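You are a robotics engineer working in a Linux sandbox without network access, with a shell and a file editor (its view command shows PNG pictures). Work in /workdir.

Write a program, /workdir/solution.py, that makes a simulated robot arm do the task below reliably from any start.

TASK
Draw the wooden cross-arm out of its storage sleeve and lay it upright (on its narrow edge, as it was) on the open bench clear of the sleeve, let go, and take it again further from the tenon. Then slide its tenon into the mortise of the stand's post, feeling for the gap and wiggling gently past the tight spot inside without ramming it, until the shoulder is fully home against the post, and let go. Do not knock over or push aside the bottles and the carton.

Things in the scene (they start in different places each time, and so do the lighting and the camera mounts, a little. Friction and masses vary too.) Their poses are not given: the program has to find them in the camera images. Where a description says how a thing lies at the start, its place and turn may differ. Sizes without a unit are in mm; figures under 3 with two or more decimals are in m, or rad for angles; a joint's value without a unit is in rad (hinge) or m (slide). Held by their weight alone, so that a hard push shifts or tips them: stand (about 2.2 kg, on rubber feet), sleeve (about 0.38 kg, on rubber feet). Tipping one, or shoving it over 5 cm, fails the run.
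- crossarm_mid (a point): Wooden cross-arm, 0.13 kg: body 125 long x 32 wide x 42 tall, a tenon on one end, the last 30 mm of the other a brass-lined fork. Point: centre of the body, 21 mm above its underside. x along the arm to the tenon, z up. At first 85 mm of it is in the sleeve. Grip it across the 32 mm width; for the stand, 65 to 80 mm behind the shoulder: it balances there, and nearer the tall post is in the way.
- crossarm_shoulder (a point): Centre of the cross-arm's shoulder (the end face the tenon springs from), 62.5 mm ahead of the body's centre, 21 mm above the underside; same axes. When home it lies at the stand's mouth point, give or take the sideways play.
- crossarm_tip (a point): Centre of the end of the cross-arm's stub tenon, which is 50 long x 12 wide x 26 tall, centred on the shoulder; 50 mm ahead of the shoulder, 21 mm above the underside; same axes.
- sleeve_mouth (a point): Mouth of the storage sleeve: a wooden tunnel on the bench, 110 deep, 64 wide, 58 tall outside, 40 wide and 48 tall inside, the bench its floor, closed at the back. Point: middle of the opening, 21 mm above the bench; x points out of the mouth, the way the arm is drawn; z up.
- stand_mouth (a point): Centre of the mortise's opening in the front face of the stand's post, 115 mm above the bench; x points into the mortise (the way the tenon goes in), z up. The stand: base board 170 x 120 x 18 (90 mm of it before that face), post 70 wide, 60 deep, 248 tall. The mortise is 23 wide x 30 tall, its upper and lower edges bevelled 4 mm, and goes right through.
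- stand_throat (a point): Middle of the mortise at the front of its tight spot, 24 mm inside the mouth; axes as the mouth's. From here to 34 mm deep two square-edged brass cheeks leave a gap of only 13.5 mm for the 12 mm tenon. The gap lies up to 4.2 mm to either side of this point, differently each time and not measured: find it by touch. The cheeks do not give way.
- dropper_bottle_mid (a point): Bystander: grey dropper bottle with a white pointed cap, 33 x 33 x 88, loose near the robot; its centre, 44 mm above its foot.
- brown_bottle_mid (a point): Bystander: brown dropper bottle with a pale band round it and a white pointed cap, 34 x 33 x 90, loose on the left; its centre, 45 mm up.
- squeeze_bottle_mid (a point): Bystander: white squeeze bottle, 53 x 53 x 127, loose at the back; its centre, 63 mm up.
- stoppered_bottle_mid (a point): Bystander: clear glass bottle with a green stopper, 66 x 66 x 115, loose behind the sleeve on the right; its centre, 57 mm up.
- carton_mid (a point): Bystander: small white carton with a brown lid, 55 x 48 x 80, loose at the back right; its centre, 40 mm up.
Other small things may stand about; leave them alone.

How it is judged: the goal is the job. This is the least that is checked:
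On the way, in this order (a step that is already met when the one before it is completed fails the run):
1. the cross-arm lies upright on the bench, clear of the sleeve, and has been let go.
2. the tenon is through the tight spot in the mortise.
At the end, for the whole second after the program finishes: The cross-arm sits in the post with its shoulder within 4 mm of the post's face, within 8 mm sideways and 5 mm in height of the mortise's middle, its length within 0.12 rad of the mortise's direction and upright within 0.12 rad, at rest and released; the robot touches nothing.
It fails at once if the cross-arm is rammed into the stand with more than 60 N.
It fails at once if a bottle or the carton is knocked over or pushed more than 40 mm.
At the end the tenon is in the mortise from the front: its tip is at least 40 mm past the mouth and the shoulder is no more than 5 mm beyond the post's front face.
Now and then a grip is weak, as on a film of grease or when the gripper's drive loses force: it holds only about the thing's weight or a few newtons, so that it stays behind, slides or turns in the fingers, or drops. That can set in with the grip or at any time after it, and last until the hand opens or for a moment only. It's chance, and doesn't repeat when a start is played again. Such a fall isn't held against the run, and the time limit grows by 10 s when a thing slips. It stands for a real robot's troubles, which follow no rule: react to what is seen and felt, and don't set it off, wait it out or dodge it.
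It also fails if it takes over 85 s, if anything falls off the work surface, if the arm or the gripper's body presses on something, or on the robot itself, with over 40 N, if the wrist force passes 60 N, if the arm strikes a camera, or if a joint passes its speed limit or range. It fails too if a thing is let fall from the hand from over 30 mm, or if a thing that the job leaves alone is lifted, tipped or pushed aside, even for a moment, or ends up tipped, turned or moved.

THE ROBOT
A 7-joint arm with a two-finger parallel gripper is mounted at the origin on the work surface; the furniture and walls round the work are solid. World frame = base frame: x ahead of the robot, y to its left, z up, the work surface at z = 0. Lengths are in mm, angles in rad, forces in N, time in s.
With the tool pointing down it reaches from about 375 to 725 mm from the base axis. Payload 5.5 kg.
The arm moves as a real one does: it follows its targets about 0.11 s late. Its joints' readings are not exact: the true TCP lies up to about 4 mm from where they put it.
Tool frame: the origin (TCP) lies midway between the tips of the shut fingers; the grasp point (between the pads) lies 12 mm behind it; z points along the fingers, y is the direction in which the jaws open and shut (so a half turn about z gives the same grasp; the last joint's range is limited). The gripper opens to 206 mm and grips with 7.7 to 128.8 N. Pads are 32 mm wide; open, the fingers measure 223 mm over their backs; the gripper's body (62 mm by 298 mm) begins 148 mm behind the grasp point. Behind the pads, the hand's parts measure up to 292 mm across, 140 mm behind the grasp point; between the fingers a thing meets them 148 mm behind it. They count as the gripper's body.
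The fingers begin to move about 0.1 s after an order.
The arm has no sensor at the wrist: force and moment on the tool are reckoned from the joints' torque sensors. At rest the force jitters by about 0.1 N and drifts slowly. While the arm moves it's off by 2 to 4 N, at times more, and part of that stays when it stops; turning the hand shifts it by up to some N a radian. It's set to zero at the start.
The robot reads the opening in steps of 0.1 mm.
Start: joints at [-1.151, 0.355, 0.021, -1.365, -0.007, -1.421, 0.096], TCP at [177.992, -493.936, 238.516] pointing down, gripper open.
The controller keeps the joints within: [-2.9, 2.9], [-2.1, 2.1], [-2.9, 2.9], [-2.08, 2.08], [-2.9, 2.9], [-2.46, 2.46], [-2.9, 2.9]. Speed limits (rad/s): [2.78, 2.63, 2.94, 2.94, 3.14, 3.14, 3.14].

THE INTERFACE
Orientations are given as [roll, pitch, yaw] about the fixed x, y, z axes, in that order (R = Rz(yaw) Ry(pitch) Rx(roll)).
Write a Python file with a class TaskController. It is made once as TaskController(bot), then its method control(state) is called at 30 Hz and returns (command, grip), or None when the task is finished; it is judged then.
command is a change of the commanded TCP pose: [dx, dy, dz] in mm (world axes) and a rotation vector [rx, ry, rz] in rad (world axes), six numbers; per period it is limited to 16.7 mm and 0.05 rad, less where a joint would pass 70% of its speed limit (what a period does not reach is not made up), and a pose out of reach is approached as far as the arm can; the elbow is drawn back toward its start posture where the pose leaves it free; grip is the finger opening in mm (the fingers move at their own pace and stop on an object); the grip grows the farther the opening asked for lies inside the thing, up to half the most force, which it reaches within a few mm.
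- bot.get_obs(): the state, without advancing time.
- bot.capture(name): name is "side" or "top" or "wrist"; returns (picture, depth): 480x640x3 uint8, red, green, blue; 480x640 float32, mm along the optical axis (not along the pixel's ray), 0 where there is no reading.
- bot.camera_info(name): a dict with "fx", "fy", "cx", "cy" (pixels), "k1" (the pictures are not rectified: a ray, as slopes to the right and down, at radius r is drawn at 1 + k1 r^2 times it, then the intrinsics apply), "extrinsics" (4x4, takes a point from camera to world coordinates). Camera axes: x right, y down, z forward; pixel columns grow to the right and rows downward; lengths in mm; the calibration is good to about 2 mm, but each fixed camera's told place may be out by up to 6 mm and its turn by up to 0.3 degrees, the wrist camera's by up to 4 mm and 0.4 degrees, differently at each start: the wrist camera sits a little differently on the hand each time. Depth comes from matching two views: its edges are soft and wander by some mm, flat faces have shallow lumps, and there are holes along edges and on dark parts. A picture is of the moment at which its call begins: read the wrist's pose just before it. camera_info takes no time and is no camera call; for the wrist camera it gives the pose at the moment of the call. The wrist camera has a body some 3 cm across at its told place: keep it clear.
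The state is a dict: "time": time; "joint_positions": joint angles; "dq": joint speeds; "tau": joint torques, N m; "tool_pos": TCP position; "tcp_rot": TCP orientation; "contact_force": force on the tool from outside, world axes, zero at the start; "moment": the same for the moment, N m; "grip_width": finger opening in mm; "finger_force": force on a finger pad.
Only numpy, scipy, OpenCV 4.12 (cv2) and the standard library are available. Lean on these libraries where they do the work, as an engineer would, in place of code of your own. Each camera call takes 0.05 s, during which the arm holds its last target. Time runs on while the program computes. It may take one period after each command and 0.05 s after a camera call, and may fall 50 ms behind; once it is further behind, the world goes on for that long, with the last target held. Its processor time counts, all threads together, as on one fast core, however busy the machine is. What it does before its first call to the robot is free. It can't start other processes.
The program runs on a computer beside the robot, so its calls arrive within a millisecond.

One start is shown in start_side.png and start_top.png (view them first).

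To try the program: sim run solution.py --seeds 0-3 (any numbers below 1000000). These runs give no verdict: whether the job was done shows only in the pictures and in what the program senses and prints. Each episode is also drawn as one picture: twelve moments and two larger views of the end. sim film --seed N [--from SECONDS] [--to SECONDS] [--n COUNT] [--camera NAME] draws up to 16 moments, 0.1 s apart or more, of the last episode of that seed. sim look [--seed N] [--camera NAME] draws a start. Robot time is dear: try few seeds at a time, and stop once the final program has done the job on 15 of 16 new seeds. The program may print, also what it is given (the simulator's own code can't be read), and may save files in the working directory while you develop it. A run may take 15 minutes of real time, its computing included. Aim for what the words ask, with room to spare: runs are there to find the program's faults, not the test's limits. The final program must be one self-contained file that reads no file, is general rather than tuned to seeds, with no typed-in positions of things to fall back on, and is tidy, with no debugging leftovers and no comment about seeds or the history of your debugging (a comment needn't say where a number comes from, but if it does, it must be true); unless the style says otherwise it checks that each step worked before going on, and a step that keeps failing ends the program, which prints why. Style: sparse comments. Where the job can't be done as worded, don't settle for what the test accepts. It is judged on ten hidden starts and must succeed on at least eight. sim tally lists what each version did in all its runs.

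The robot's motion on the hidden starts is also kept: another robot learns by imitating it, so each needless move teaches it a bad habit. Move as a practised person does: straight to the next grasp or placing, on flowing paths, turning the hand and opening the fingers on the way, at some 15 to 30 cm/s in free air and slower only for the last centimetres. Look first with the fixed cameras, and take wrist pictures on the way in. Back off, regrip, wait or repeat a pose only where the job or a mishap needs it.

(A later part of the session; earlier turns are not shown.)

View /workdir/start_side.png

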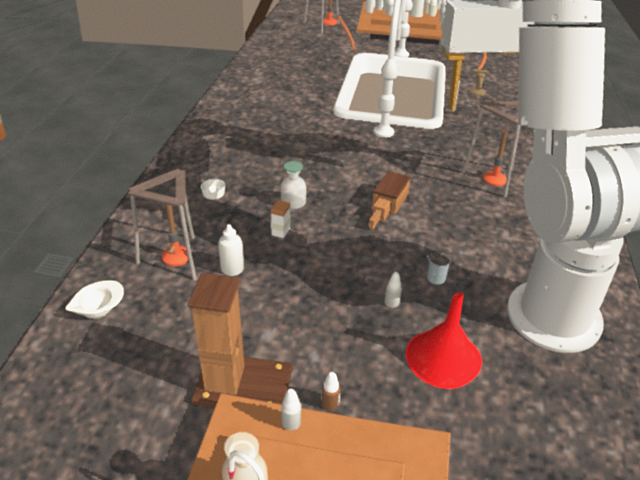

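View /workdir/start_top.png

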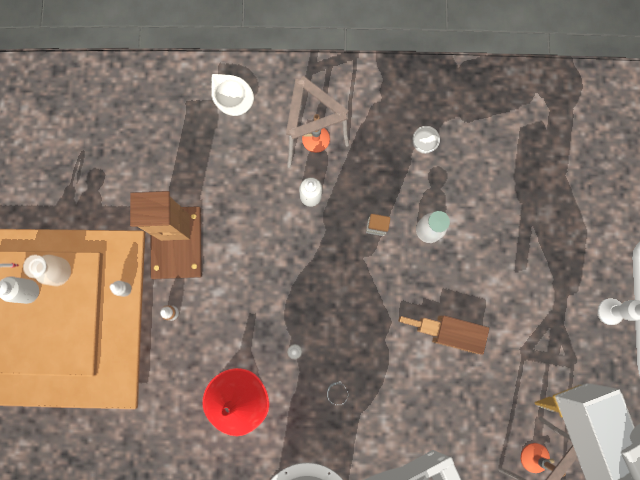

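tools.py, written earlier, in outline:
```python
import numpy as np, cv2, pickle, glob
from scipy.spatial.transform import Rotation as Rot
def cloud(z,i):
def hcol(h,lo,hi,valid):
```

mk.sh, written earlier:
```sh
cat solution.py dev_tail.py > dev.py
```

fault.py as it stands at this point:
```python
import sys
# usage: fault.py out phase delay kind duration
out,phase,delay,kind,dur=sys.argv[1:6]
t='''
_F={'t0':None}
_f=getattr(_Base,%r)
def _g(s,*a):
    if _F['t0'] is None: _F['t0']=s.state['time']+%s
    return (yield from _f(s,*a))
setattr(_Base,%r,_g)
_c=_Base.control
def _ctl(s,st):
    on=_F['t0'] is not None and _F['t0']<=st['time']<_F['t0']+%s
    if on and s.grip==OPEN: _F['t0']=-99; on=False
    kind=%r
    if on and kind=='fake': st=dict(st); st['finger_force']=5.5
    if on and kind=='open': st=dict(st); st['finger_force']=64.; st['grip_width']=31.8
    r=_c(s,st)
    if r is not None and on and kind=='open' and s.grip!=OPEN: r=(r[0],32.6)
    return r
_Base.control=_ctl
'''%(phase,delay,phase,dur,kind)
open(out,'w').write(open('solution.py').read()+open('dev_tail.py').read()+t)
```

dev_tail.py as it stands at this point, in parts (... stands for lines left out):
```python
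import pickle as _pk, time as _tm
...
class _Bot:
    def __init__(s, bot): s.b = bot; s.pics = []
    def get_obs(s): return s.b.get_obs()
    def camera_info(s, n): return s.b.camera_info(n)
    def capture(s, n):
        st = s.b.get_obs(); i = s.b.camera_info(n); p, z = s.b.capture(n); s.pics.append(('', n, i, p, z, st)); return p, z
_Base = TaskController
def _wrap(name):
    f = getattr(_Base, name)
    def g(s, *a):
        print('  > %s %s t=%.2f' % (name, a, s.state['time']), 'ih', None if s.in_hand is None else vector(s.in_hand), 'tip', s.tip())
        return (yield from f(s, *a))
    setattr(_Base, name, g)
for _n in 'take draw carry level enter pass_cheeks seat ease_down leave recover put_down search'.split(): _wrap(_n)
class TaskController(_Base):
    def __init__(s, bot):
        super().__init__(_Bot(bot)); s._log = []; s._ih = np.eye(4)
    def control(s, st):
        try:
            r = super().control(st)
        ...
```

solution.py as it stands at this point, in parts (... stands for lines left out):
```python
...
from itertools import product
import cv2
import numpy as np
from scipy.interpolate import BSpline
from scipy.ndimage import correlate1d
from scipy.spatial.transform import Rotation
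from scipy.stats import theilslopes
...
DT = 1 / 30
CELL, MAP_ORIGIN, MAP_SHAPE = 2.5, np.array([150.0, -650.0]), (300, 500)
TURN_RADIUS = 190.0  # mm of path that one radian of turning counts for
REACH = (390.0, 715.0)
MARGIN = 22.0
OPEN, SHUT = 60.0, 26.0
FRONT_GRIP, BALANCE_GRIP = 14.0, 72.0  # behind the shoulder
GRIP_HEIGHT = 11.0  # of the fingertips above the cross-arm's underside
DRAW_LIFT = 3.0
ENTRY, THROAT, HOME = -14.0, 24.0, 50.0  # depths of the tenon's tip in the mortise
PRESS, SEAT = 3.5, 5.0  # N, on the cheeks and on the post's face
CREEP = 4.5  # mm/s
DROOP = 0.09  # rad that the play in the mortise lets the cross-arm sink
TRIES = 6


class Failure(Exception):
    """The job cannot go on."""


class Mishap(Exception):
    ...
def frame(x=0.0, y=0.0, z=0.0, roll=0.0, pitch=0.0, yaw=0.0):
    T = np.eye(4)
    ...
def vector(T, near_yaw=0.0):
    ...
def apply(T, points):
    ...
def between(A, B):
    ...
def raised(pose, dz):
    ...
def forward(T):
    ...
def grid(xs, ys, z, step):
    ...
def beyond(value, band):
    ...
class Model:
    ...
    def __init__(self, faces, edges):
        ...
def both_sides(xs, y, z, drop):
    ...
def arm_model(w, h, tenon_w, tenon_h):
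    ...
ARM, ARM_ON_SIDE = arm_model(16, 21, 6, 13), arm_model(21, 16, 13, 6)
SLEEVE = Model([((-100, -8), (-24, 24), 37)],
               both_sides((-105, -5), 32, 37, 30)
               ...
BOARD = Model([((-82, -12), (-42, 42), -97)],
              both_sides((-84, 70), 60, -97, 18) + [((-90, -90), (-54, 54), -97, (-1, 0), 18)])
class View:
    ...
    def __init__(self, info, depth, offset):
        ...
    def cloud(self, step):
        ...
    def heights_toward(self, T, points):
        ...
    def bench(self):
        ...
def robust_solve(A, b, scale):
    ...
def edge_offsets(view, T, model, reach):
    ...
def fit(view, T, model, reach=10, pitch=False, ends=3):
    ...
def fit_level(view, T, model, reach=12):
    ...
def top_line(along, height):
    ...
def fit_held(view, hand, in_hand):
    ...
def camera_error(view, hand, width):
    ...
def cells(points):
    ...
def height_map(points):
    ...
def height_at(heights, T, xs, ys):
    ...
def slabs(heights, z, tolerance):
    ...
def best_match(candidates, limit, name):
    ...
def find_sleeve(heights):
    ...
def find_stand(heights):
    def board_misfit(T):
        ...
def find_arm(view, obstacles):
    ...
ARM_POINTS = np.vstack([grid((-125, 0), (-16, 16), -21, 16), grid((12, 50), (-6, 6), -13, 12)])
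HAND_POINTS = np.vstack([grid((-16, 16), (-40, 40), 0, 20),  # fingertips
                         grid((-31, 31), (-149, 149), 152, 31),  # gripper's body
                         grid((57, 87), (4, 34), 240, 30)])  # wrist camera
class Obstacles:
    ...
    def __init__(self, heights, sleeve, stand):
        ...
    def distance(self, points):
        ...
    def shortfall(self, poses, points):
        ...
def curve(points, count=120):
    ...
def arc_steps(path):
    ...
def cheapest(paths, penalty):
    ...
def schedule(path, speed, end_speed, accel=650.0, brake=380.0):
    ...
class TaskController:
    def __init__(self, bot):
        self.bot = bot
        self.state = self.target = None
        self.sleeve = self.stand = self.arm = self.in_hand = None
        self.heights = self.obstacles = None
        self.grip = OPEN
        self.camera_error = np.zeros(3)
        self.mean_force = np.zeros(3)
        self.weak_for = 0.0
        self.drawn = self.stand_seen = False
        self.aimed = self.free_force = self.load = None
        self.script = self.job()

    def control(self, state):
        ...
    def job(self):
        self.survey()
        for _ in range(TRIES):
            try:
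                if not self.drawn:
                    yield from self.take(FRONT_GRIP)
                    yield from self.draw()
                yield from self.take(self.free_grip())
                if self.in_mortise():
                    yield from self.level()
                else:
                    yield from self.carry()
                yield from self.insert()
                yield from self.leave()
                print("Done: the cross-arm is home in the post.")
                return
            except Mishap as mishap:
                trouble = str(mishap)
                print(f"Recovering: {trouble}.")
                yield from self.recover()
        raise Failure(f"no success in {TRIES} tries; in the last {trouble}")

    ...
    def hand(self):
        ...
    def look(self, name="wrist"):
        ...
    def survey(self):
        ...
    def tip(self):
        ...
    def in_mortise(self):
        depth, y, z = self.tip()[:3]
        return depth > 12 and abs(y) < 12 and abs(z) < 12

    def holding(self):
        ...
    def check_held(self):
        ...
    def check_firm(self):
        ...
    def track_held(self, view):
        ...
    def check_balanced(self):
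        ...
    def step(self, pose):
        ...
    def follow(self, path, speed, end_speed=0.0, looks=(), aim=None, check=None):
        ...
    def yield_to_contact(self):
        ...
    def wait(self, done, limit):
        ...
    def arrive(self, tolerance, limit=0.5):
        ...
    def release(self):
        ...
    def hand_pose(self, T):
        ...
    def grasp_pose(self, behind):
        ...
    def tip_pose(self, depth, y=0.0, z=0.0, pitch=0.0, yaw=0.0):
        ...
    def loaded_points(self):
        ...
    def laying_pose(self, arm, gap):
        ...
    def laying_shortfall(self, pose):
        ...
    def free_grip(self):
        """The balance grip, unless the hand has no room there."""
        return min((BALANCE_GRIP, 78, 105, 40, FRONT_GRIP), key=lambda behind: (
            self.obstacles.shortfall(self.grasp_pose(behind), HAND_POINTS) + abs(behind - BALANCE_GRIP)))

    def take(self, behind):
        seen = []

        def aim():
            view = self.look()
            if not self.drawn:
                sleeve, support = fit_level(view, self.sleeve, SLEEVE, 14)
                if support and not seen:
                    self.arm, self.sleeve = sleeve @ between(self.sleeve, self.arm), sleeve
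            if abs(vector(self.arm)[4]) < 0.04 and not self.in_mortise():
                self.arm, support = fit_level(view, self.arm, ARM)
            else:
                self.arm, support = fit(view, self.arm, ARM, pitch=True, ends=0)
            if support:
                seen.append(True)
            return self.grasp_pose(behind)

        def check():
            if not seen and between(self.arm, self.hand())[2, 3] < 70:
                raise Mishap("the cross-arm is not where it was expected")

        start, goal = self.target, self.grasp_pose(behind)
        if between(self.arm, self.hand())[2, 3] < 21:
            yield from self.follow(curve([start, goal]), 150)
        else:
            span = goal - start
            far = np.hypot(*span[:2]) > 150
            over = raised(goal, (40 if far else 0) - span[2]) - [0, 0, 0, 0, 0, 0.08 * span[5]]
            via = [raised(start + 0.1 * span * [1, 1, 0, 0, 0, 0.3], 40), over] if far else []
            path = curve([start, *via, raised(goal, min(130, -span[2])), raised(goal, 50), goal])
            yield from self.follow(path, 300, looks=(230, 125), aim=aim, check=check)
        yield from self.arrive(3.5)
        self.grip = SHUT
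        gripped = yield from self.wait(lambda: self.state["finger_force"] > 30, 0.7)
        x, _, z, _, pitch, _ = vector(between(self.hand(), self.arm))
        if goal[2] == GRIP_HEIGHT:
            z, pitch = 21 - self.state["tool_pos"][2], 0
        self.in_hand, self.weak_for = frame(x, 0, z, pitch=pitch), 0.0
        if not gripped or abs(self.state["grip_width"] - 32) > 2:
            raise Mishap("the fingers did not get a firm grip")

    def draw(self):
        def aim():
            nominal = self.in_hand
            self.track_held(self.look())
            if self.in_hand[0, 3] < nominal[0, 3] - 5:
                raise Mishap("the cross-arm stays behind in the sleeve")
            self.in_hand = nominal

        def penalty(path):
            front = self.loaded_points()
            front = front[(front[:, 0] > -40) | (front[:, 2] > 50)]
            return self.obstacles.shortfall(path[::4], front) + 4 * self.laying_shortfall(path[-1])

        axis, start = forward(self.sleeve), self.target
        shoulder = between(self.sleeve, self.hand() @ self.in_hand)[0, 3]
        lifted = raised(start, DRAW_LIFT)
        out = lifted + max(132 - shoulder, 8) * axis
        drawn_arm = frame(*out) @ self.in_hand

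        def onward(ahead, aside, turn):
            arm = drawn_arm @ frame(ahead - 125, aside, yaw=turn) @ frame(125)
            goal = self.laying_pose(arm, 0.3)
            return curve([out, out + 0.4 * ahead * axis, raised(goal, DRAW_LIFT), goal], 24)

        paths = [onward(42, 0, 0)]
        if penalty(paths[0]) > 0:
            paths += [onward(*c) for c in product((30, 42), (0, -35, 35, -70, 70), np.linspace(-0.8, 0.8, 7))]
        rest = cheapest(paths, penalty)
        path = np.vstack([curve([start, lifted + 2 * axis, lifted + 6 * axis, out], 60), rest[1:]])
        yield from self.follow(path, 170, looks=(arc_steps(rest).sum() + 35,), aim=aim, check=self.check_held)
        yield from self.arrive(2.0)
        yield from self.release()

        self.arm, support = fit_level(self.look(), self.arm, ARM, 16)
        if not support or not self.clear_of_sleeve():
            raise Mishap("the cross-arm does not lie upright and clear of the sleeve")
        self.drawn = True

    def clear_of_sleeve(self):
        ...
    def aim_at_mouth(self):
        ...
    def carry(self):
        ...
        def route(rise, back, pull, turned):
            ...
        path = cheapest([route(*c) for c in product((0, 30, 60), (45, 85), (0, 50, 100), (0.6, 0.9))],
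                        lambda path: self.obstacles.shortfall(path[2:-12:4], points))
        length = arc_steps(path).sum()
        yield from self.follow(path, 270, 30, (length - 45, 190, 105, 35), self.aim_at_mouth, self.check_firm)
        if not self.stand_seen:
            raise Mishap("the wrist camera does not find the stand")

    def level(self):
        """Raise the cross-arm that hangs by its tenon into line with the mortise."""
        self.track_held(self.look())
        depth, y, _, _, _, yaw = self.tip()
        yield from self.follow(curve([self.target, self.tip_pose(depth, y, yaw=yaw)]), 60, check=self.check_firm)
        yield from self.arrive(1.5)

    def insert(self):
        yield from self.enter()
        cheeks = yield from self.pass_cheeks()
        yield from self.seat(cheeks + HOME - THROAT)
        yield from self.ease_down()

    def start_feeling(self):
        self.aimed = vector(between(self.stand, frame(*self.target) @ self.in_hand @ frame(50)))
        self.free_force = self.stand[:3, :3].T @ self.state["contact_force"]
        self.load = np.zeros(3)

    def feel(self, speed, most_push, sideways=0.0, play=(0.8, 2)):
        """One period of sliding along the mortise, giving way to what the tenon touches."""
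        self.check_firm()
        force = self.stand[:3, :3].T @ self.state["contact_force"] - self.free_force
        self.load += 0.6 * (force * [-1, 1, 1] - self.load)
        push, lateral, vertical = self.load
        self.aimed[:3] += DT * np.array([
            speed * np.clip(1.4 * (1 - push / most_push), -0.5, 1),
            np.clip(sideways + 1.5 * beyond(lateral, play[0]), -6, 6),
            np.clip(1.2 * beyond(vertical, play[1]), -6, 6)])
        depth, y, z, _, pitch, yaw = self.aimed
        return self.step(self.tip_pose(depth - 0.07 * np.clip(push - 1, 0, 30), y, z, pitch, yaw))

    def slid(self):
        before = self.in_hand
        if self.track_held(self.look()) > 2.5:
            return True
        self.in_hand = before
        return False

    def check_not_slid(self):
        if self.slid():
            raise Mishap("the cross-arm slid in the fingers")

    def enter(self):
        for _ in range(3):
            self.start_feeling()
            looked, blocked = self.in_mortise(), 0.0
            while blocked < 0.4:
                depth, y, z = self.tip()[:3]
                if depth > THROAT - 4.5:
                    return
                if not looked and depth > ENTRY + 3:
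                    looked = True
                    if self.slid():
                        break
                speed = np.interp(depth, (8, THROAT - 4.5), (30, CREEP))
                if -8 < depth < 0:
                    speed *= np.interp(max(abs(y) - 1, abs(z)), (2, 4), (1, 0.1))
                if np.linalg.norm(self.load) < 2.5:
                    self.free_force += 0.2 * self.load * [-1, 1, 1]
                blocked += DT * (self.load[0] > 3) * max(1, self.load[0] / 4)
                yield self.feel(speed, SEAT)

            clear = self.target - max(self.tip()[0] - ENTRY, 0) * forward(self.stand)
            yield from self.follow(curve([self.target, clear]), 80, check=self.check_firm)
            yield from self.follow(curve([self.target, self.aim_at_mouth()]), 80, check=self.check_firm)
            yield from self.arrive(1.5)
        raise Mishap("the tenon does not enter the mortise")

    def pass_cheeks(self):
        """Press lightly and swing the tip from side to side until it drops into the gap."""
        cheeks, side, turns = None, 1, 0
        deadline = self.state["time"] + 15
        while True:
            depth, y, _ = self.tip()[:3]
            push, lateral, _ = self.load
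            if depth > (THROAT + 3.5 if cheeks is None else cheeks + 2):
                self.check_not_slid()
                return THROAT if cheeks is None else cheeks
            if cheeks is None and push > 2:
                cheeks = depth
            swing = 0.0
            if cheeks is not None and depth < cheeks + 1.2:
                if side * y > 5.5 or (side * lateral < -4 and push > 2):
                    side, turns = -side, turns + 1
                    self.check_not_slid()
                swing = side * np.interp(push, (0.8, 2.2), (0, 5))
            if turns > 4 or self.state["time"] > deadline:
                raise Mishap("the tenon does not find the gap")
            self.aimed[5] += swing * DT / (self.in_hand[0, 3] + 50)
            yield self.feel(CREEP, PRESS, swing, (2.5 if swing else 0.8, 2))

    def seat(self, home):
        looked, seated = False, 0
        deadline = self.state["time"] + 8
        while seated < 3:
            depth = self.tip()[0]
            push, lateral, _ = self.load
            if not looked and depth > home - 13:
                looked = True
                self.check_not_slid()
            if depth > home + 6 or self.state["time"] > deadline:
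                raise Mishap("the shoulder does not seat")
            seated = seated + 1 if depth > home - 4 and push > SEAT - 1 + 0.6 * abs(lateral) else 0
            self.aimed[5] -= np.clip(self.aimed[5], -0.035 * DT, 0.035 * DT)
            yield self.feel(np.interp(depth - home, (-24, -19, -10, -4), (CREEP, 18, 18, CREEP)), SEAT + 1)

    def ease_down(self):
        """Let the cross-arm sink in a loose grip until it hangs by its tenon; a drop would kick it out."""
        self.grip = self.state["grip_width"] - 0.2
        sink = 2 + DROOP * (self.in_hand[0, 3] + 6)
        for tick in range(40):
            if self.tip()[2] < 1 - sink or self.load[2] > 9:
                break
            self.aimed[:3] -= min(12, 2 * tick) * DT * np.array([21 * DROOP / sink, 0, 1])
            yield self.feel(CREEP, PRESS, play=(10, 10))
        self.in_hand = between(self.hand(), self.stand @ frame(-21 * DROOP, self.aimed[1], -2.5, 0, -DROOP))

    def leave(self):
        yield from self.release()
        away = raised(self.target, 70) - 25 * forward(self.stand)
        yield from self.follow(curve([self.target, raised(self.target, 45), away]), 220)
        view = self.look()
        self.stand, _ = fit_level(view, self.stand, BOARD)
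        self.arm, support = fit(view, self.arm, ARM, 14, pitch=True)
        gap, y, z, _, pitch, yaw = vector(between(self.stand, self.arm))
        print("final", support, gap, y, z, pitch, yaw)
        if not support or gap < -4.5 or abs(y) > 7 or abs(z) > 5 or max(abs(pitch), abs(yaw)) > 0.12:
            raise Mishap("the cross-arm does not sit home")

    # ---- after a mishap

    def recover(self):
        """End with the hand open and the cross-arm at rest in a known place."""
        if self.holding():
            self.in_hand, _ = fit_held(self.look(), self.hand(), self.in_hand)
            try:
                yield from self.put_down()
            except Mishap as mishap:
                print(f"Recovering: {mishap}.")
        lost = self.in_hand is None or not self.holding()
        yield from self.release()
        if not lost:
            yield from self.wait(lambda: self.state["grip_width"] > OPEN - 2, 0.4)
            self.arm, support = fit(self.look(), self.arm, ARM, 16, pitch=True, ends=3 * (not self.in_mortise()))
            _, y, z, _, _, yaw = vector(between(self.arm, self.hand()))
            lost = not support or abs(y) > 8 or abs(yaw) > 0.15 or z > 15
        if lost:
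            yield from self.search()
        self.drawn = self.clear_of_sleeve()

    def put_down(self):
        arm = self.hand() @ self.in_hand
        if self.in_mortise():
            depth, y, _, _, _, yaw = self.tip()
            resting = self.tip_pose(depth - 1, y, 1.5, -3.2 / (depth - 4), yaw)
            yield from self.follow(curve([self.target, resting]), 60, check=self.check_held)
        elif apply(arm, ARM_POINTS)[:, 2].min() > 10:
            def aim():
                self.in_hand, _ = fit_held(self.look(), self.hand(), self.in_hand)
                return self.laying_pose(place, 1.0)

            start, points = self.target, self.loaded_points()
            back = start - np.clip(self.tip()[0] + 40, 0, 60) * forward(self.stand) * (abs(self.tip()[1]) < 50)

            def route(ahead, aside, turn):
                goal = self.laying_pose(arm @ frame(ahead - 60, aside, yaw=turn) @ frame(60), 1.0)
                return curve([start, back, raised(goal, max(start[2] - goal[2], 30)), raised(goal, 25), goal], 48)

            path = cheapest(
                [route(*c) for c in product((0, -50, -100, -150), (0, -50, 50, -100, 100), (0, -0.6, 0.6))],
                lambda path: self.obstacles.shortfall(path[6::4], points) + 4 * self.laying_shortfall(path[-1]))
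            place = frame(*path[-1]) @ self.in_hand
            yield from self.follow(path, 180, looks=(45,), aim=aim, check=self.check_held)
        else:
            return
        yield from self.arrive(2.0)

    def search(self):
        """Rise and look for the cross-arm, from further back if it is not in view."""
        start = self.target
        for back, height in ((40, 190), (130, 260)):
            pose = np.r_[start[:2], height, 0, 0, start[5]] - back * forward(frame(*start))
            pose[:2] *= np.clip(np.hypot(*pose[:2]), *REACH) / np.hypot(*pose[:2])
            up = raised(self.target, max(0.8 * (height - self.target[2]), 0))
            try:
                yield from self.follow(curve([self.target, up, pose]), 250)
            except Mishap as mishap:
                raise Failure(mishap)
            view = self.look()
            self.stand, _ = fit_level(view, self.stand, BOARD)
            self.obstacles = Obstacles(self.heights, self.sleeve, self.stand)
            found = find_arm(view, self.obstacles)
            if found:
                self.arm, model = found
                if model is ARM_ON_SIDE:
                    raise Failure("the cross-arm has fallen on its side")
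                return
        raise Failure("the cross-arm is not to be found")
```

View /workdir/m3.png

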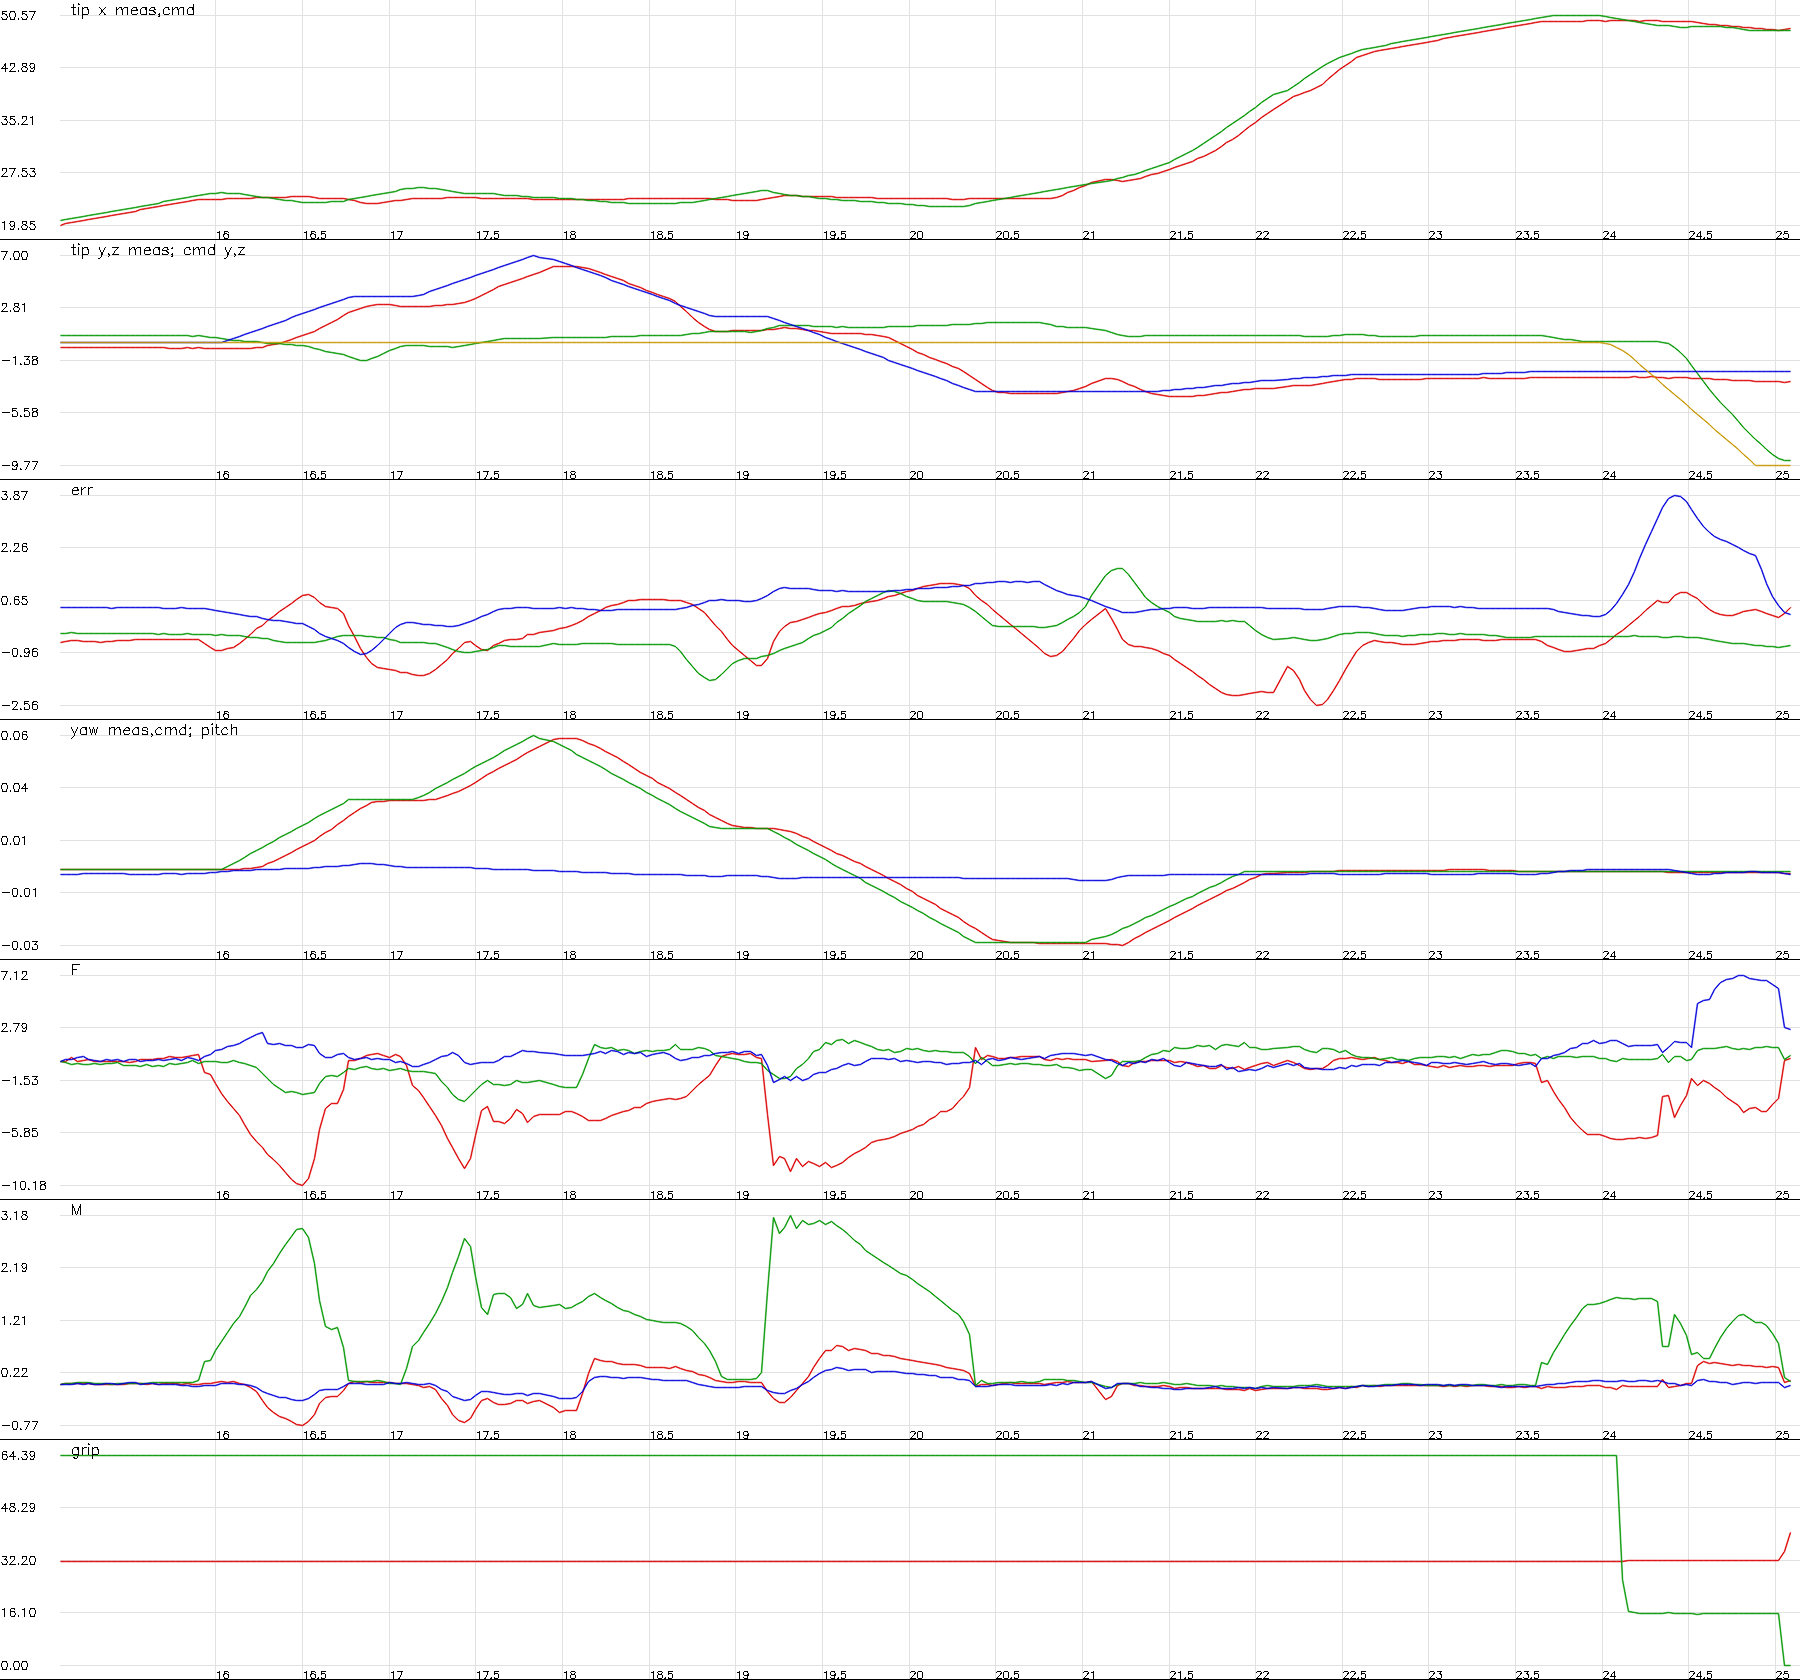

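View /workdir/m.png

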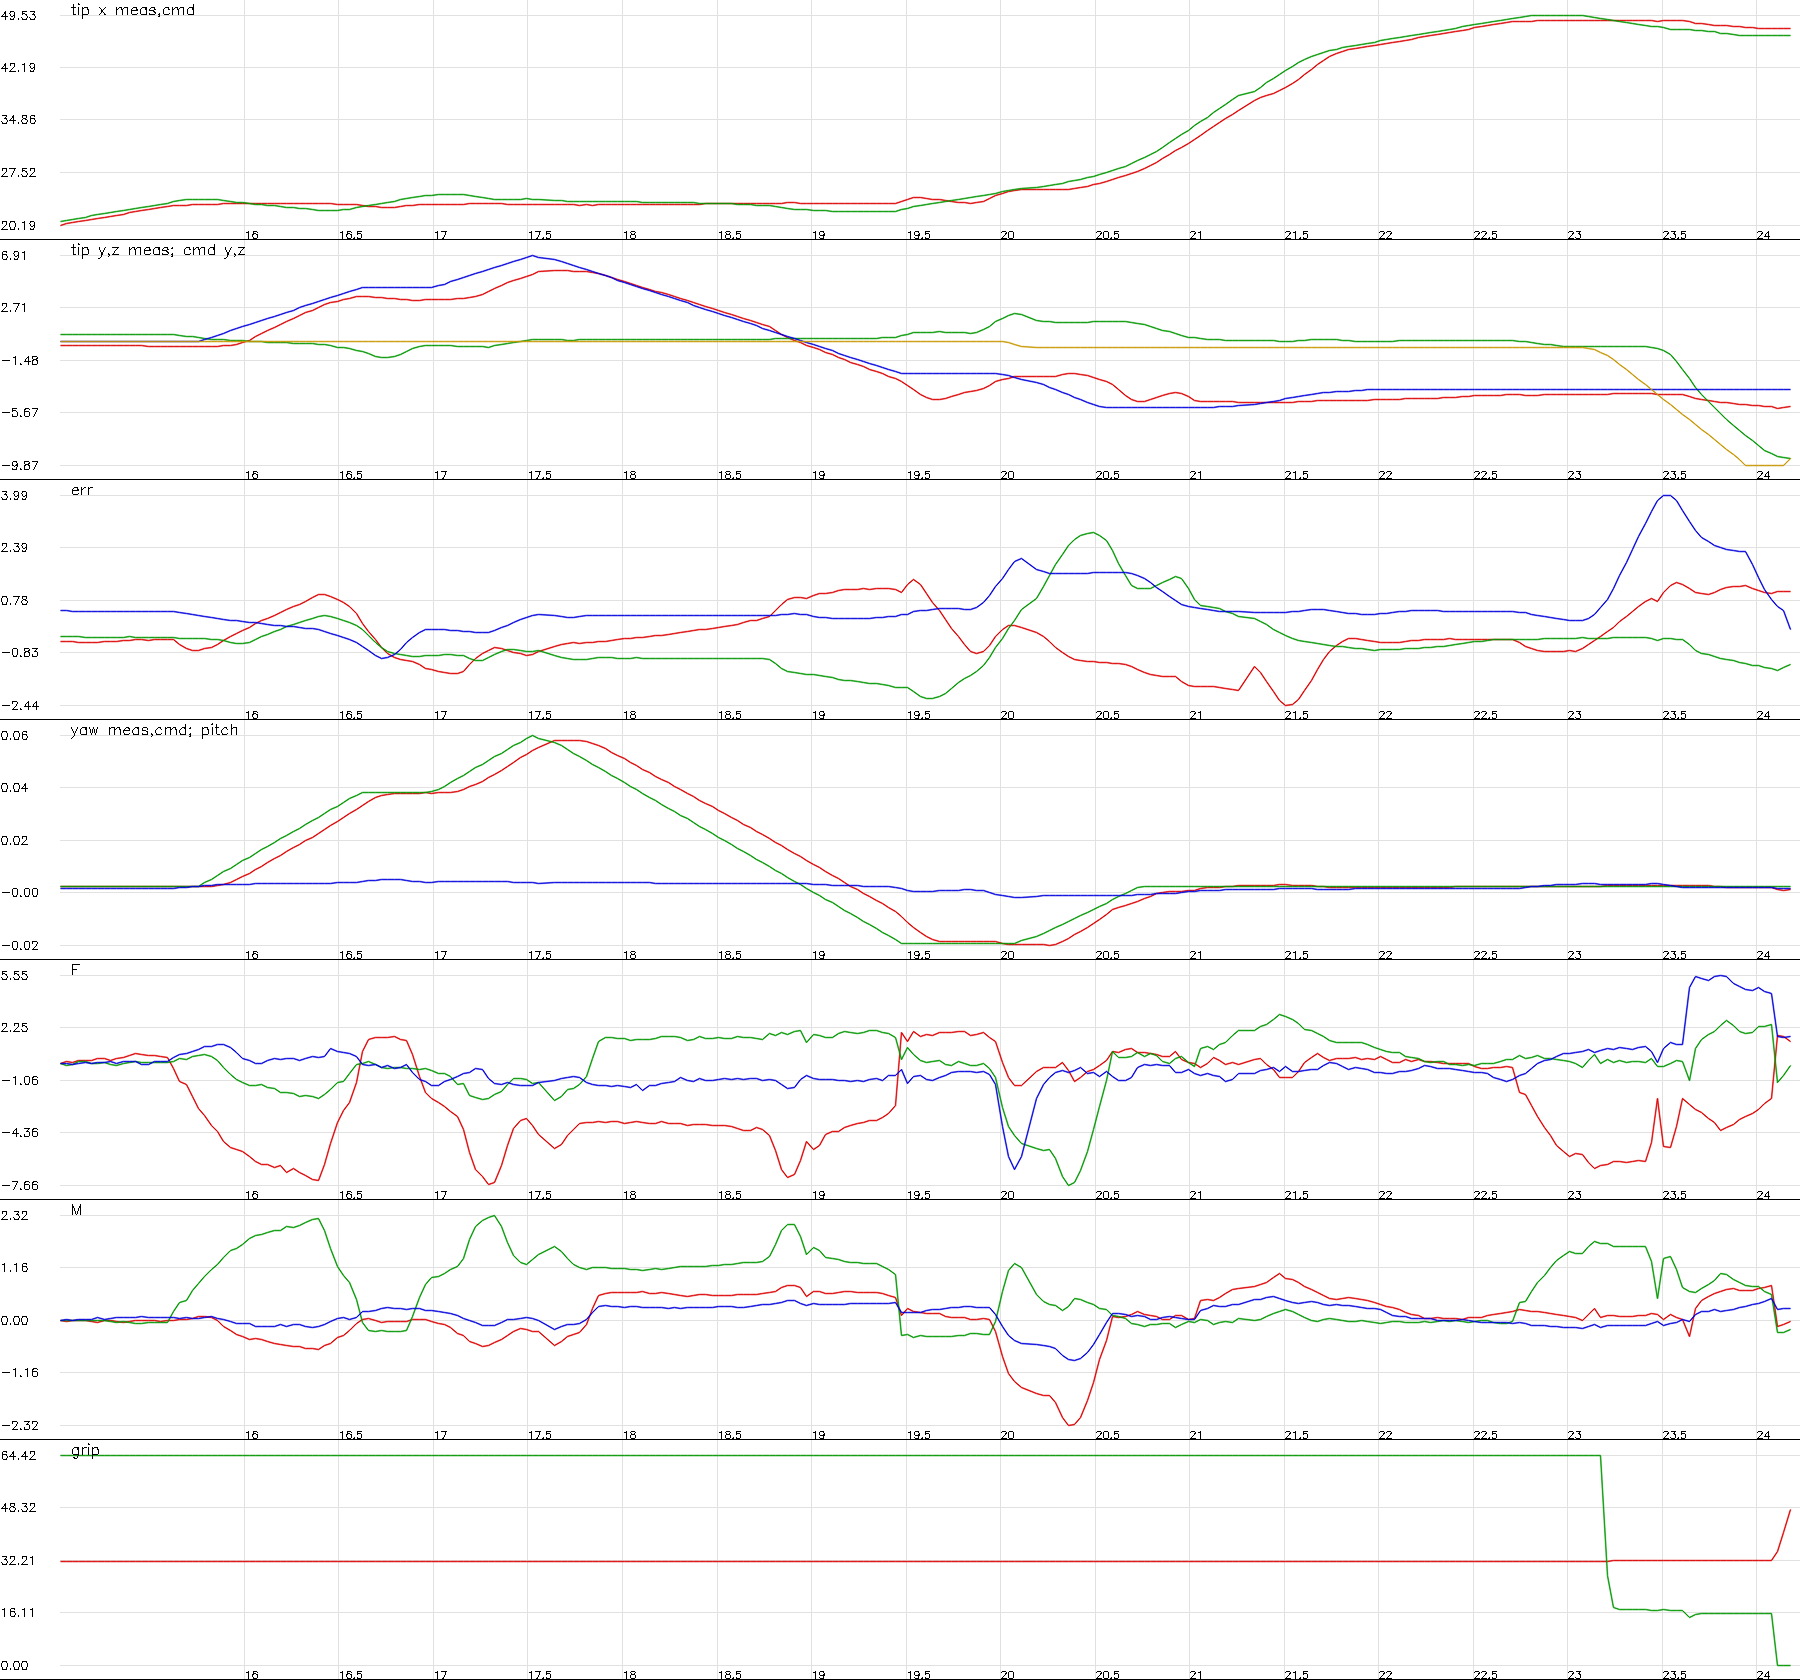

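```bash
cd /workdir; cat > fin.py <<'E'
import sys
from tools import *
from solution import *
I=[]
for fn in sys.argv[1:]:
    try: log,pics=pickle.load(open(fn,'rb'))
    except Exception: continue
    p=pics[-1]; S,A=log[-1][3],log[-1][5]; i=p[2]
    # rectify on the tenon's top plane, in the stand frame: 10 px per mm
    x,y=np.meshgrid(np.arange(6,-16,-.1),np.arange(22,-22,-.1),indexing='ij')
    P=apply(S,np.dstack([x,y,np.full_like(x,14)])); c=apply(np.linalg.inv(i['extrinsics']),P); s=c[...,:2]/c[...,2:]
    uv=(s*(1+i['k1']*(s**2).sum(-1,keepdims=True))*i['fx']+[i['cx'],i['cy']]).astype(np.float32)
    im=cv2.remap(p[3][...,::-1].copy(),uv[...,0],uv[...,1],cv2.INTER_CUBIC).astype(float)
    lo,hi=np.percentile(im.mean(2),[2,70]); im=np.clip((im-lo*.8)/(hi-lo*.8)*190,0,255).astype(np.uint8)
    for k in range(0,220,10): im[k,:8+8*(k%50==0)]=255
    eye=between(S,i['extrinsics'])[:3,3]
    cv2.putText(im,'%s %.1f eye %.0f'%(fn[-10:-4],between(S,A)[0,3],eye[0]),(20,210),0,.7,(255,0,0),2); I.append(im)
I+=[I[0]*0]*(-len(I)%4)
cv2.imwrite('m2.png',np.vstack([np.hstack(I[k:k+4]) for k in range(0,len(I),4)]))
E
python3 fin.py $(ls data/run_* | tail -n +4)
```

View /workdir/m2.png

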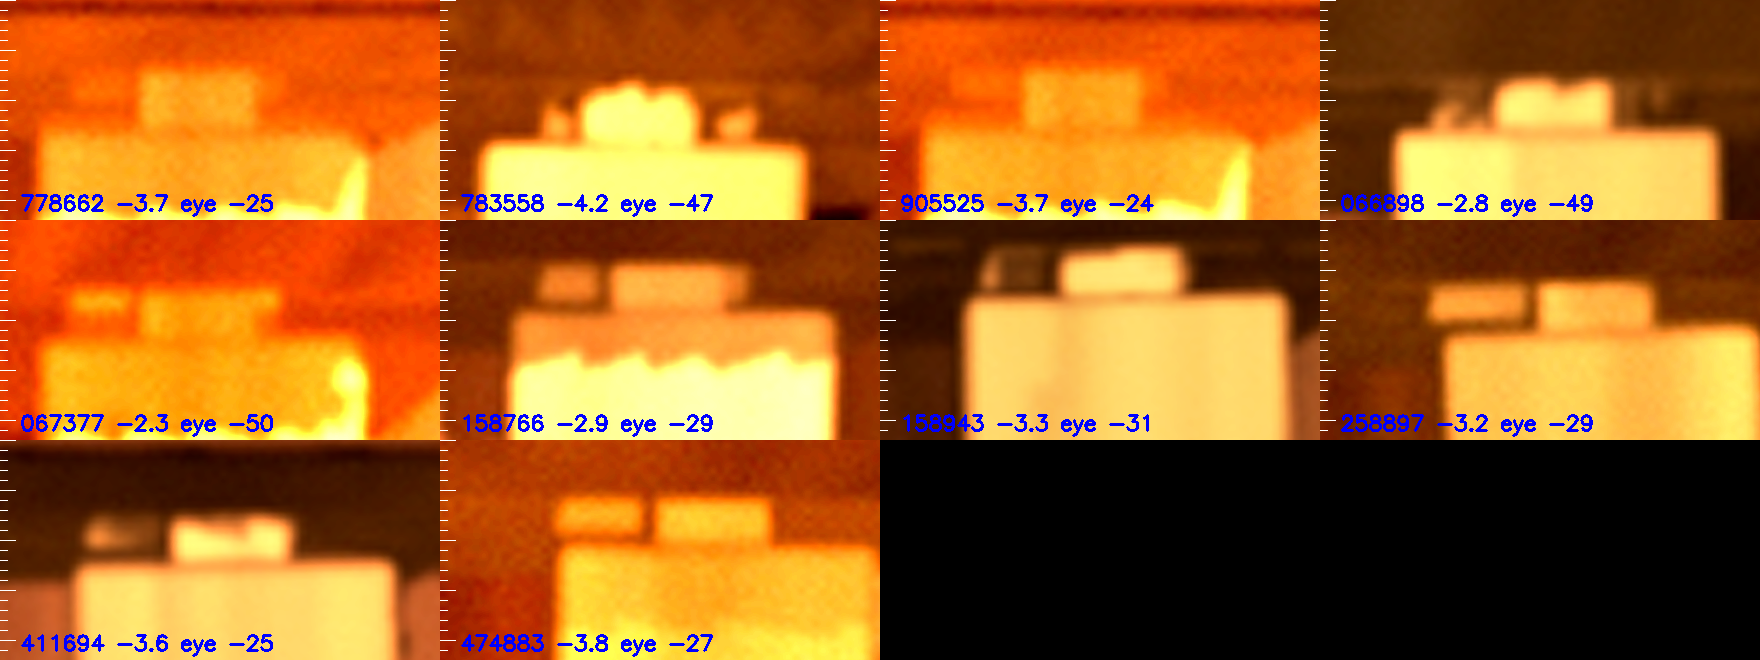

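```bash
cd /workdir; python3 - <<'E'
s=open('solution.py').read()
a=s.index("    def level(self):"); b=s.index("    def leave(self):")
new='''    def start_feeling(self):
        self.aimed = vector(between(self.stand, frame(*self.target) @ self.in_hand @ frame(50)))
        self.load = np.zeros(3)

    def feel(self, speed, most_push, sideways=0.0, play=(0.8, 2)):
        """One period of sliding along the mortise, giving way to what the tenon touches."""
        self.check_firm()
        force = self.stand[:3, :3].T @ (self.state["contact_force"] - self.free_force)
        self.load += 0.6 * (force - self.load)
        push = -self.load[0]
        self.aimed[:3] += DT * np.array([
            speed * np.clip(1.4 * (1 - push / most_push), -0.5, 1),
            np.clip(sideways + 1.5 * beyond(self.load[1], play[0]), -6, 6),
            np.clip(1.2 * beyond(self.load[2], play[1]), -6, 6)])
        depth, y, z, _, pitch, yaw = self.aimed
        return self.step(self.tip_pose(depth - 0.07 * np.clip(push - 1, 0, 30), y, z, pitch, yaw))

    def resistance(self):
        """The part of the push that rubbing on the mortise's walls does not explain."""
        return -self.load[0] - 0.5 * np.hypot(*self.load[1:])

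    def slid(self):
        before = self.in_hand
        if self.track_held(self.look()) > 2.5:
            return True
        self.in_hand = before
        return False

    def check_not_slid(self):
        if self.slid():
            raise Mishap("the cross-arm slid in the fingers")

    def level(self):
        """Raise a cross-arm that hangs by its tenon into line with the mortise."""
        self.track_held(self.look())
        self.start_feeling()
        sag = self.aimed * [0, 0, 1, 0, 1, 0]
        for share in np.diff((1 - np.cos(np.linspace(0, np.pi, int(25 + 120 * abs(sag[4]))))) / 2):
            self.aimed -= share * sag
            yield self.feel(CREEP, PRESS)
        self.track_held(self.look())

    def back_out(self):
        clear = self.target - max(self.tip()[0] - ENTRY, 0) * forward(self.stand)
        yield from self.follow(curve([self.target, clear]), 60, check=self.check_held)

    def enter(self):
        """Bring the tip through the mouth and up to the cheeks."""
        for _ in range(3):
            self.start_feeling()
            inside = self.in_mortise()
            looked, blocked = inside, 0.0
            if not inside:
                self.free_force = self.state["contact_force"].copy()
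            while blocked < 1.5:
                depth, y, z = self.tip()[:3]
                if depth > THROAT - 4.5:
                    return
                if not looked and depth > ENTRY + 3:
                    looked = True
                    if self.slid():
                        break
                speed = 2 * CREEP if inside else np.interp(depth, (4, THROAT - 4.5), (28, CREEP))
                if -8 < depth < 0:
                    speed *= np.interp(max(abs(y) - 1, abs(z)), (2, 4), (1, 0.1))
                if not inside and np.linalg.norm(self.load) < 2.5:
                    self.free_force += 0.2 * self.stand[:3, :3] @ self.load
                blocked += DT * max(beyond(-self.load[0], 2), 0)
                yield self.feel(speed, SEAT)

            yield from self.back_out()
            yield from self.follow(curve([self.target, self.aim_at_mouth()]), 80, check=self.check_firm)
            yield from self.arrive(1.5)
        raise Mishap("the tenon does not enter the mortise")

    def slide_home(self):
        """Press on lightly; where the cheeks stop the tip, swing it to and fro until it finds the gap."""
        side, turns, seated, stop = 1, 0, 0, THROAT + 1
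        looks = [THROAT + 4, HOME - 13]
        deadline = self.state["time"] + 22
        while seated < 3:
            depth, y, _ = self.tip()[:3]
            if turns > 4 or depth > HOME + 6 or self.state["time"] > deadline:
                raise Mishap("the tenon does not go home")
            if looks and depth > looks[0]:
                looks = [mark for mark in looks if mark > depth]
                self.check_not_slid()

            swing = 0.0
            if depth > HOME - 6:
                seated = seated + 1 if self.resistance() > SEAT - 1 else 0
            elif self.resistance() > 0.8:
                if side * y > (4.8 if turns < 2 else 6) or side * self.load[1] < -4:
                    side, turns = -side, turns + 1
                    self.check_not_slid()
                swing = side * np.interp(self.resistance(), (0.8, 2), (0, 5))
                if self.resistance() > 2:
                    stop = max(stop, depth)

            if depth < stop + 2:
                self.aimed[5] += swing * DT / (self.in_hand[0, 3] + 50)
                yield self.feel(CREEP, PRESS, swing, (2.5, 2))
            else:
                self.aimed[5] -= np.clip(self.aimed[5], -0.035 * DT, 0.035 * DT)
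                speed = min(np.interp(depth - stop, (2, 7), (CREEP, 18)), np.interp(depth - HOME, (-10, -4), (18, CREEP)))
                yield self.feel(speed, SEAT + 1)

    def ease_down(self):
        """Let the cross-arm sink in a loose grip until it hangs by its tenon; a drop would kick it out."""
        self.start_feeling()
        self.grip = self.state["grip_width"] - 0.2
        depth, y, _, _, _, yaw = self.tip()
        droop = 4 / (depth - 5)
        hanging = self.stand @ frame(depth - 21 * droop, y, 2, 0, -droop, yaw) @ frame(-50)
        height = (hanging @ np.linalg.inv(self.in_hand))[2, 3]
        for tick in range(60):
            if self.state["tool_pos"][2] < height + 1 or self.load[2] > 9:
                break
            self.aimed[:3] -= min(12, 2 * tick) * DT * np.array([0.2, 0, 1])
            yield self.feel(CREEP, PRESS, play=(10, 10))
        self.in_hand = between(self.hand(), hanging)

'''
s=s[:a]+new+s[b:]
s=s.replace("                yield from self.insert()\n","                yield from self.enter()\n                yield from self.slide_home()\n                yield from self.ease_down()\n")
s=s.replace("DROOP = 0.09  # rad that the play in the mortise lets the cross-arm sink\n","")
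s=s.replace("return depth > 12 and abs(y) < 12","return depth > 2 and abs(y) < 12")
s=s.replace("gap < -4.5 or","gap < -4.8 or")
s=s.replace('''        yield from self.arrive(3.5)
        self.grip = SHUT
''','''        yield from self.arrive(3.5)
        self.grip, self.free_force = SHUT, self.state["contact_force"].copy()
''')
s=s.replace('''            far = np.hypot(*span[:2]) > 150
            over = raised(goal, (40 if far else 0) - span[2]) - [0, 0, 0, 0, 0, 0.08 * span[5]]
            via = [raised(start + 0.1 * span * [1, 1, 0, 0, 0, 0.3], 40), over] if far else []
''','''            via = []
            if np.hypot(*span[:2]) > 150:
                via = [raised(start + span * [0.1, 0.1, 0, 0, 0, 0.03], 40), start + span * [1, 1, 0, 1, 1, 0.92]]
''')
a=s.index("    def recover(self):"); b=s.index("            def aim():\n                self.in_hand, _ = fit_held"); c=s.index("    def search(self):")
new='''    def recover(self):
        """End with the hand open and the cross-arm at rest in a known place."""
        for _ in range(3):
            try:
                if self.holding():
                    yield from self.put_down()
                break
            except Mishap as mishap:
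                print(f"Recovering: {mishap}.")
        else:
            raise Failure("the cross-arm cannot be put down")
        lost = not self.holding()
        yield from self.release()
        if not lost:
            yield from self.wait(lambda: self.state["grip_width"] > OPEN - 2, 0.4)
            self.arm, support = fit(self.look(), self.arm, ARM, 16, pitch=True, ends=0 if self.in_mortise() else 3)
            _, y, z, _, _, yaw = vector(between(self.arm, self.hand()))
            lost = not support or abs(y) > 8 or abs(yaw) > 0.15 or z > 15
        if lost:
            yield from self.search()
        self.drawn = self.clear_of_sleeve()

    def put_down(self):
        """Let the cross-arm hang in the mortise if it is deep enough there, or else lay it on free bench."""
        def refit():
            self.in_hand, _ = fit_held(self.look(), self.hand(), self.in_hand)
            return self.hand() @ self.in_hand

        def aim():
            refit()
            return self.laying_pose(place, 1.0)

        def route(ahead, aside, turn):
            goal = self.laying_pose(arm @ frame(ahead - 60, aside, yaw=turn) @ frame(60), 1.0)
            return curve([start, raised(goal, max(start[2] - goal[2], 30)), raised(goal, 25), goal], 48)

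        arm = refit()
        if self.in_mortise():
            depth, _, _, _, pitch, _ = self.tip()
            if pitch < -0.15:
                return
            if depth > THROAT + 8:
                self.weak_for = 0.0
                yield from self.ease_down()
                return
            yield from self.back_out()
            arm = refit()
        if apply(arm, ARM_POINTS)[:, 2].min() < 10:
            return
        start, points = self.target, self.loaded_points()
        path = cheapest(
            [route(*c) for c in product((0, -50, -100, -150), (0, -50, 50, -100, 100), (0, -0.6, 0.6))],
            lambda path: self.obstacles.shortfall(path[4::4], points) + 4 * self.laying_shortfall(path[-1]))
        place = frame(*path[-1]) @ self.in_hand
        yield from self.follow(path, 180, looks=(45,), aim=aim, check=self.check_held)
        yield from self.arrive(2.0)

'''
s=s[:a]+new+s[c:]
s=s.replace("                self.weak_for = 0.0\n                yield from self.ease_down()","                yield from self.ease_down()")
open('solution.py','w').write(s)
s=open('dev_tail.py').read()
s=s.replace("pass_cheeks seat","slide_home").replace("s.pics.append(('', n, i, p, z, st))","s.pics.append(('', n, i, p, z.astype(np.float16), st)); s.pics = s.pics[-30:]")
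s=s.replace("t=%.2f' % (name, a, s.state['time']), 'ih', None if s.in_hand is None else vector(s.in_hand), 'tip', s.tip())","t=%.2f' % (name, a, s.state['time']), 'ih', None if s.in_hand is None else vector(s.in_hand)[[0,2,4]].round(2), 'tip', s.tip()[[0,1,2,4,5]].round(2))")
open('dev_tail.py','w').write(s)
E
sh mk.sh; sim run dev.py --seeds 102,108,112,128 | tee out.txt
```

```text
seed 102: ran (19.75 s, 0.45 s of it while the program computed)
  peaks (forces smoothed over 0.04 s; joint_speed as a share of its limit): {'wrist_N': 10.82, 'joint_speed': 0.42}
  printed:
      > take (14.0,) t=0.42 ih None tip [  64.49 -198.99  -94.      0.      1.47]
      > draw () t=4.51 ih [14.52  9.56  0.  ] tip [  52.14 -202.23  -94.     -0.      1.49]
      > take (72.0,) t=5.86 ih None tip [ 61.5  -81.95 -96.92  -0.     1.5 ]
      > carry () t=6.91 ih [74.99 10.59  0.  ] tip [ 60.33 -81.87 -93.93  -0.     1.5 ]
      > enter () t=9.68 ih [74.74  7.76 -0.  ] tip [-19.97  -1.53  -0.35   0.     0.  ]
      > slide_home () t=11.53 ih [74.74  7.76 -0.  ] tip [19.55  0.11  0.35 -0.   -0.  ]
      > ease_down () t=16.36 ih [74.74  7.76 -0.  ] tip [49.08  2.19  0.03  0.    0.  ]
      > leave () t=17.32 ih [74.16 13.63 -0.09] tip [47.18  2.19  2.   -0.09  0.  ]
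    final 112 -3.501857342649649 1.8037336492283993 -2.4413651251263784 -0.1007785543716675 0.011005283971053714
    Done: the cross-arm is home in the post.
    /workdir/data/run_1799219678994.pkl end 18.325
seed 108: ran (19.22 s, 0.38 s of it while the program computed)
  peaks (forces smoothed over 0.04 s; joint_speed as a share of its limit): {'wrist_N': 8.29, 'joint_speed': 0.48}
  printed:
      > take (14.0,) t=0.43 ih None tip [-160.8  -435.63  -94.      0.      1.63]
      > draw () t=4.18 ih [13.28  9.72  0.  ] tip [-171.93 -435.72  -93.9    -0.      1.65]
      > take (72.0,) t=5.83 ih None tip [-182.4  -302.31  -95.74   -0.      1.67]
      > carry () t=6.88 ih [73.03  9.59  0.  ] tip [-182.84 -302.35  -93.87   -0.      1.66]
      > enter () t=9.95 ih [73.1   7.84 -0.  ] tip [-20.09  -0.12   1.11   0.     0.  ]
      > slide_home () t=11.73 ih [73.1   7.84 -0.  ] tip [19.65 -0.29  0.5  -0.    0.  ]
      > ease_down () t=15.90 ih [73.1   7.84 -0.  ] tip [48.82 -0.22  0.18  0.    0.  ]
      > leave () t=16.87 ih [72.65 13.45 -0.09] tip [46.91 -0.22  2.   -0.09  0.  ]
    final 112 -3.648069480574829 -1.2658058175218763 -2.5562333175744323 -0.09829156331903754 0.0027975959408585993
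    Done: the cross-arm is home in the post.
    /workdir/data/run_1799219681544.pkl end 17.8667
seed 112: ran (21.27 s, 0.17 s of it while the program computed)
  peaks (forces smoothed over 0.04 s; joint_speed as a share of its limit): {'wrist_N': 10.97, 'joint_speed': 0.43}
  printed:
      > take (14.0,) t=0.23 ih None tip [ 125.72 -428.99  -94.      0.      1.99]
      > draw () t=4.38 ih [13.52  9.67  0.  ] tip [ 111.02 -443.33  -93.91   -0.      2.06]
      > take (72.0,) t=5.83 ih None tip [  48.95 -324.87  -91.72   -0.01    2.08]
      > carry () t=6.88 ih [74.44  9.52  0.  ] tip [  48.19 -325.28  -93.88   -0.      2.08]
      > enter () t=10.47 ih [74.2  11.76 -0.  ] tip [-20.48  -1.9    0.9    0.     0.  ]
      > slide_home () t=12.26 ih [74.2  11.76 -0.  ] tip [19.52 -0.31  0.54 -0.    0.  ]
      > ease_down () t=17.86 ih [74.2  11.76 -0.  ] tip [49.37  3.89  0.28  0.    0.  ]
      > leave () t=18.93 ih [73.49 17.56 -0.09] tip [47.48  3.89  2.   -0.09  0.  ]
    final 113 -3.9508633976985443 2.4371282418037645 -3.2806326274871127 -0.09847615661717501 -0.0037114050918272135
    Done: the cross-arm is home in the post.
    /workdir/data/run_1799219688776.pkl end 19.925
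seed 128: ran (20.27 s, 0.21 s of it while the program computed)
  peaks (forces smoothed over 0.04 s; joint_speed as a share of its limit): {'wrist_N': 6.66, 'joint_speed': 0.48}
  printed:
      > take (14.0,) t=0.26 ih None tip [ -84.83 -462.45  -94.      0.      1.8 ]
      > draw () t=4.34 ih [13.38  9.71  0.  ] tip [ -85.91 -462.82  -93.9    -0.      1.76]
      > take (72.0,) t=5.79 ih None tip [-111.1  -331.89  -92.89   -0.01    1.78]
      > carry () t=6.84 ih [74.05  9.53  0.  ] tip [-112.02 -332.08  -93.88   -0.      1.77]
      > enter () t=10.07 ih [74.38 10.6  -0.  ] tip [-20.22  -0.15   1.06   0.     0.  ]
      > slide_home () t=11.86 ih [74.38 10.6  -0.  ] tip [19.5  -0.38  0.55 -0.    0.  ]
      > ease_down () t=16.93 ih [74.38 10.6  -0.  ] tip [49.34  3.5   0.    0.    0.  ]
      > leave () t=17.93 ih [73.57 16.41 -0.09] tip [47.44  3.5   2.   -0.09  0.  ]
    final 111 -3.094915541911185 1.6986970788476459 -2.604169304502447 -0.10136198064613033 0.005002221342234048
    Done: the cross-arm is home in the post.
    /workdir/data/run_1799219681750.pkl end 18.925
seed 102 drawn, picture: /workdir/pics/film_27_102.png
seed 108 drawn, picture: /workdir/pics/film_27_108.png
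seed 112 drawn, picture: /workdir/pics/film_27_112.png
seed 128 drawn, picture: /workdir/pics/film_27_128.png
4 run
```

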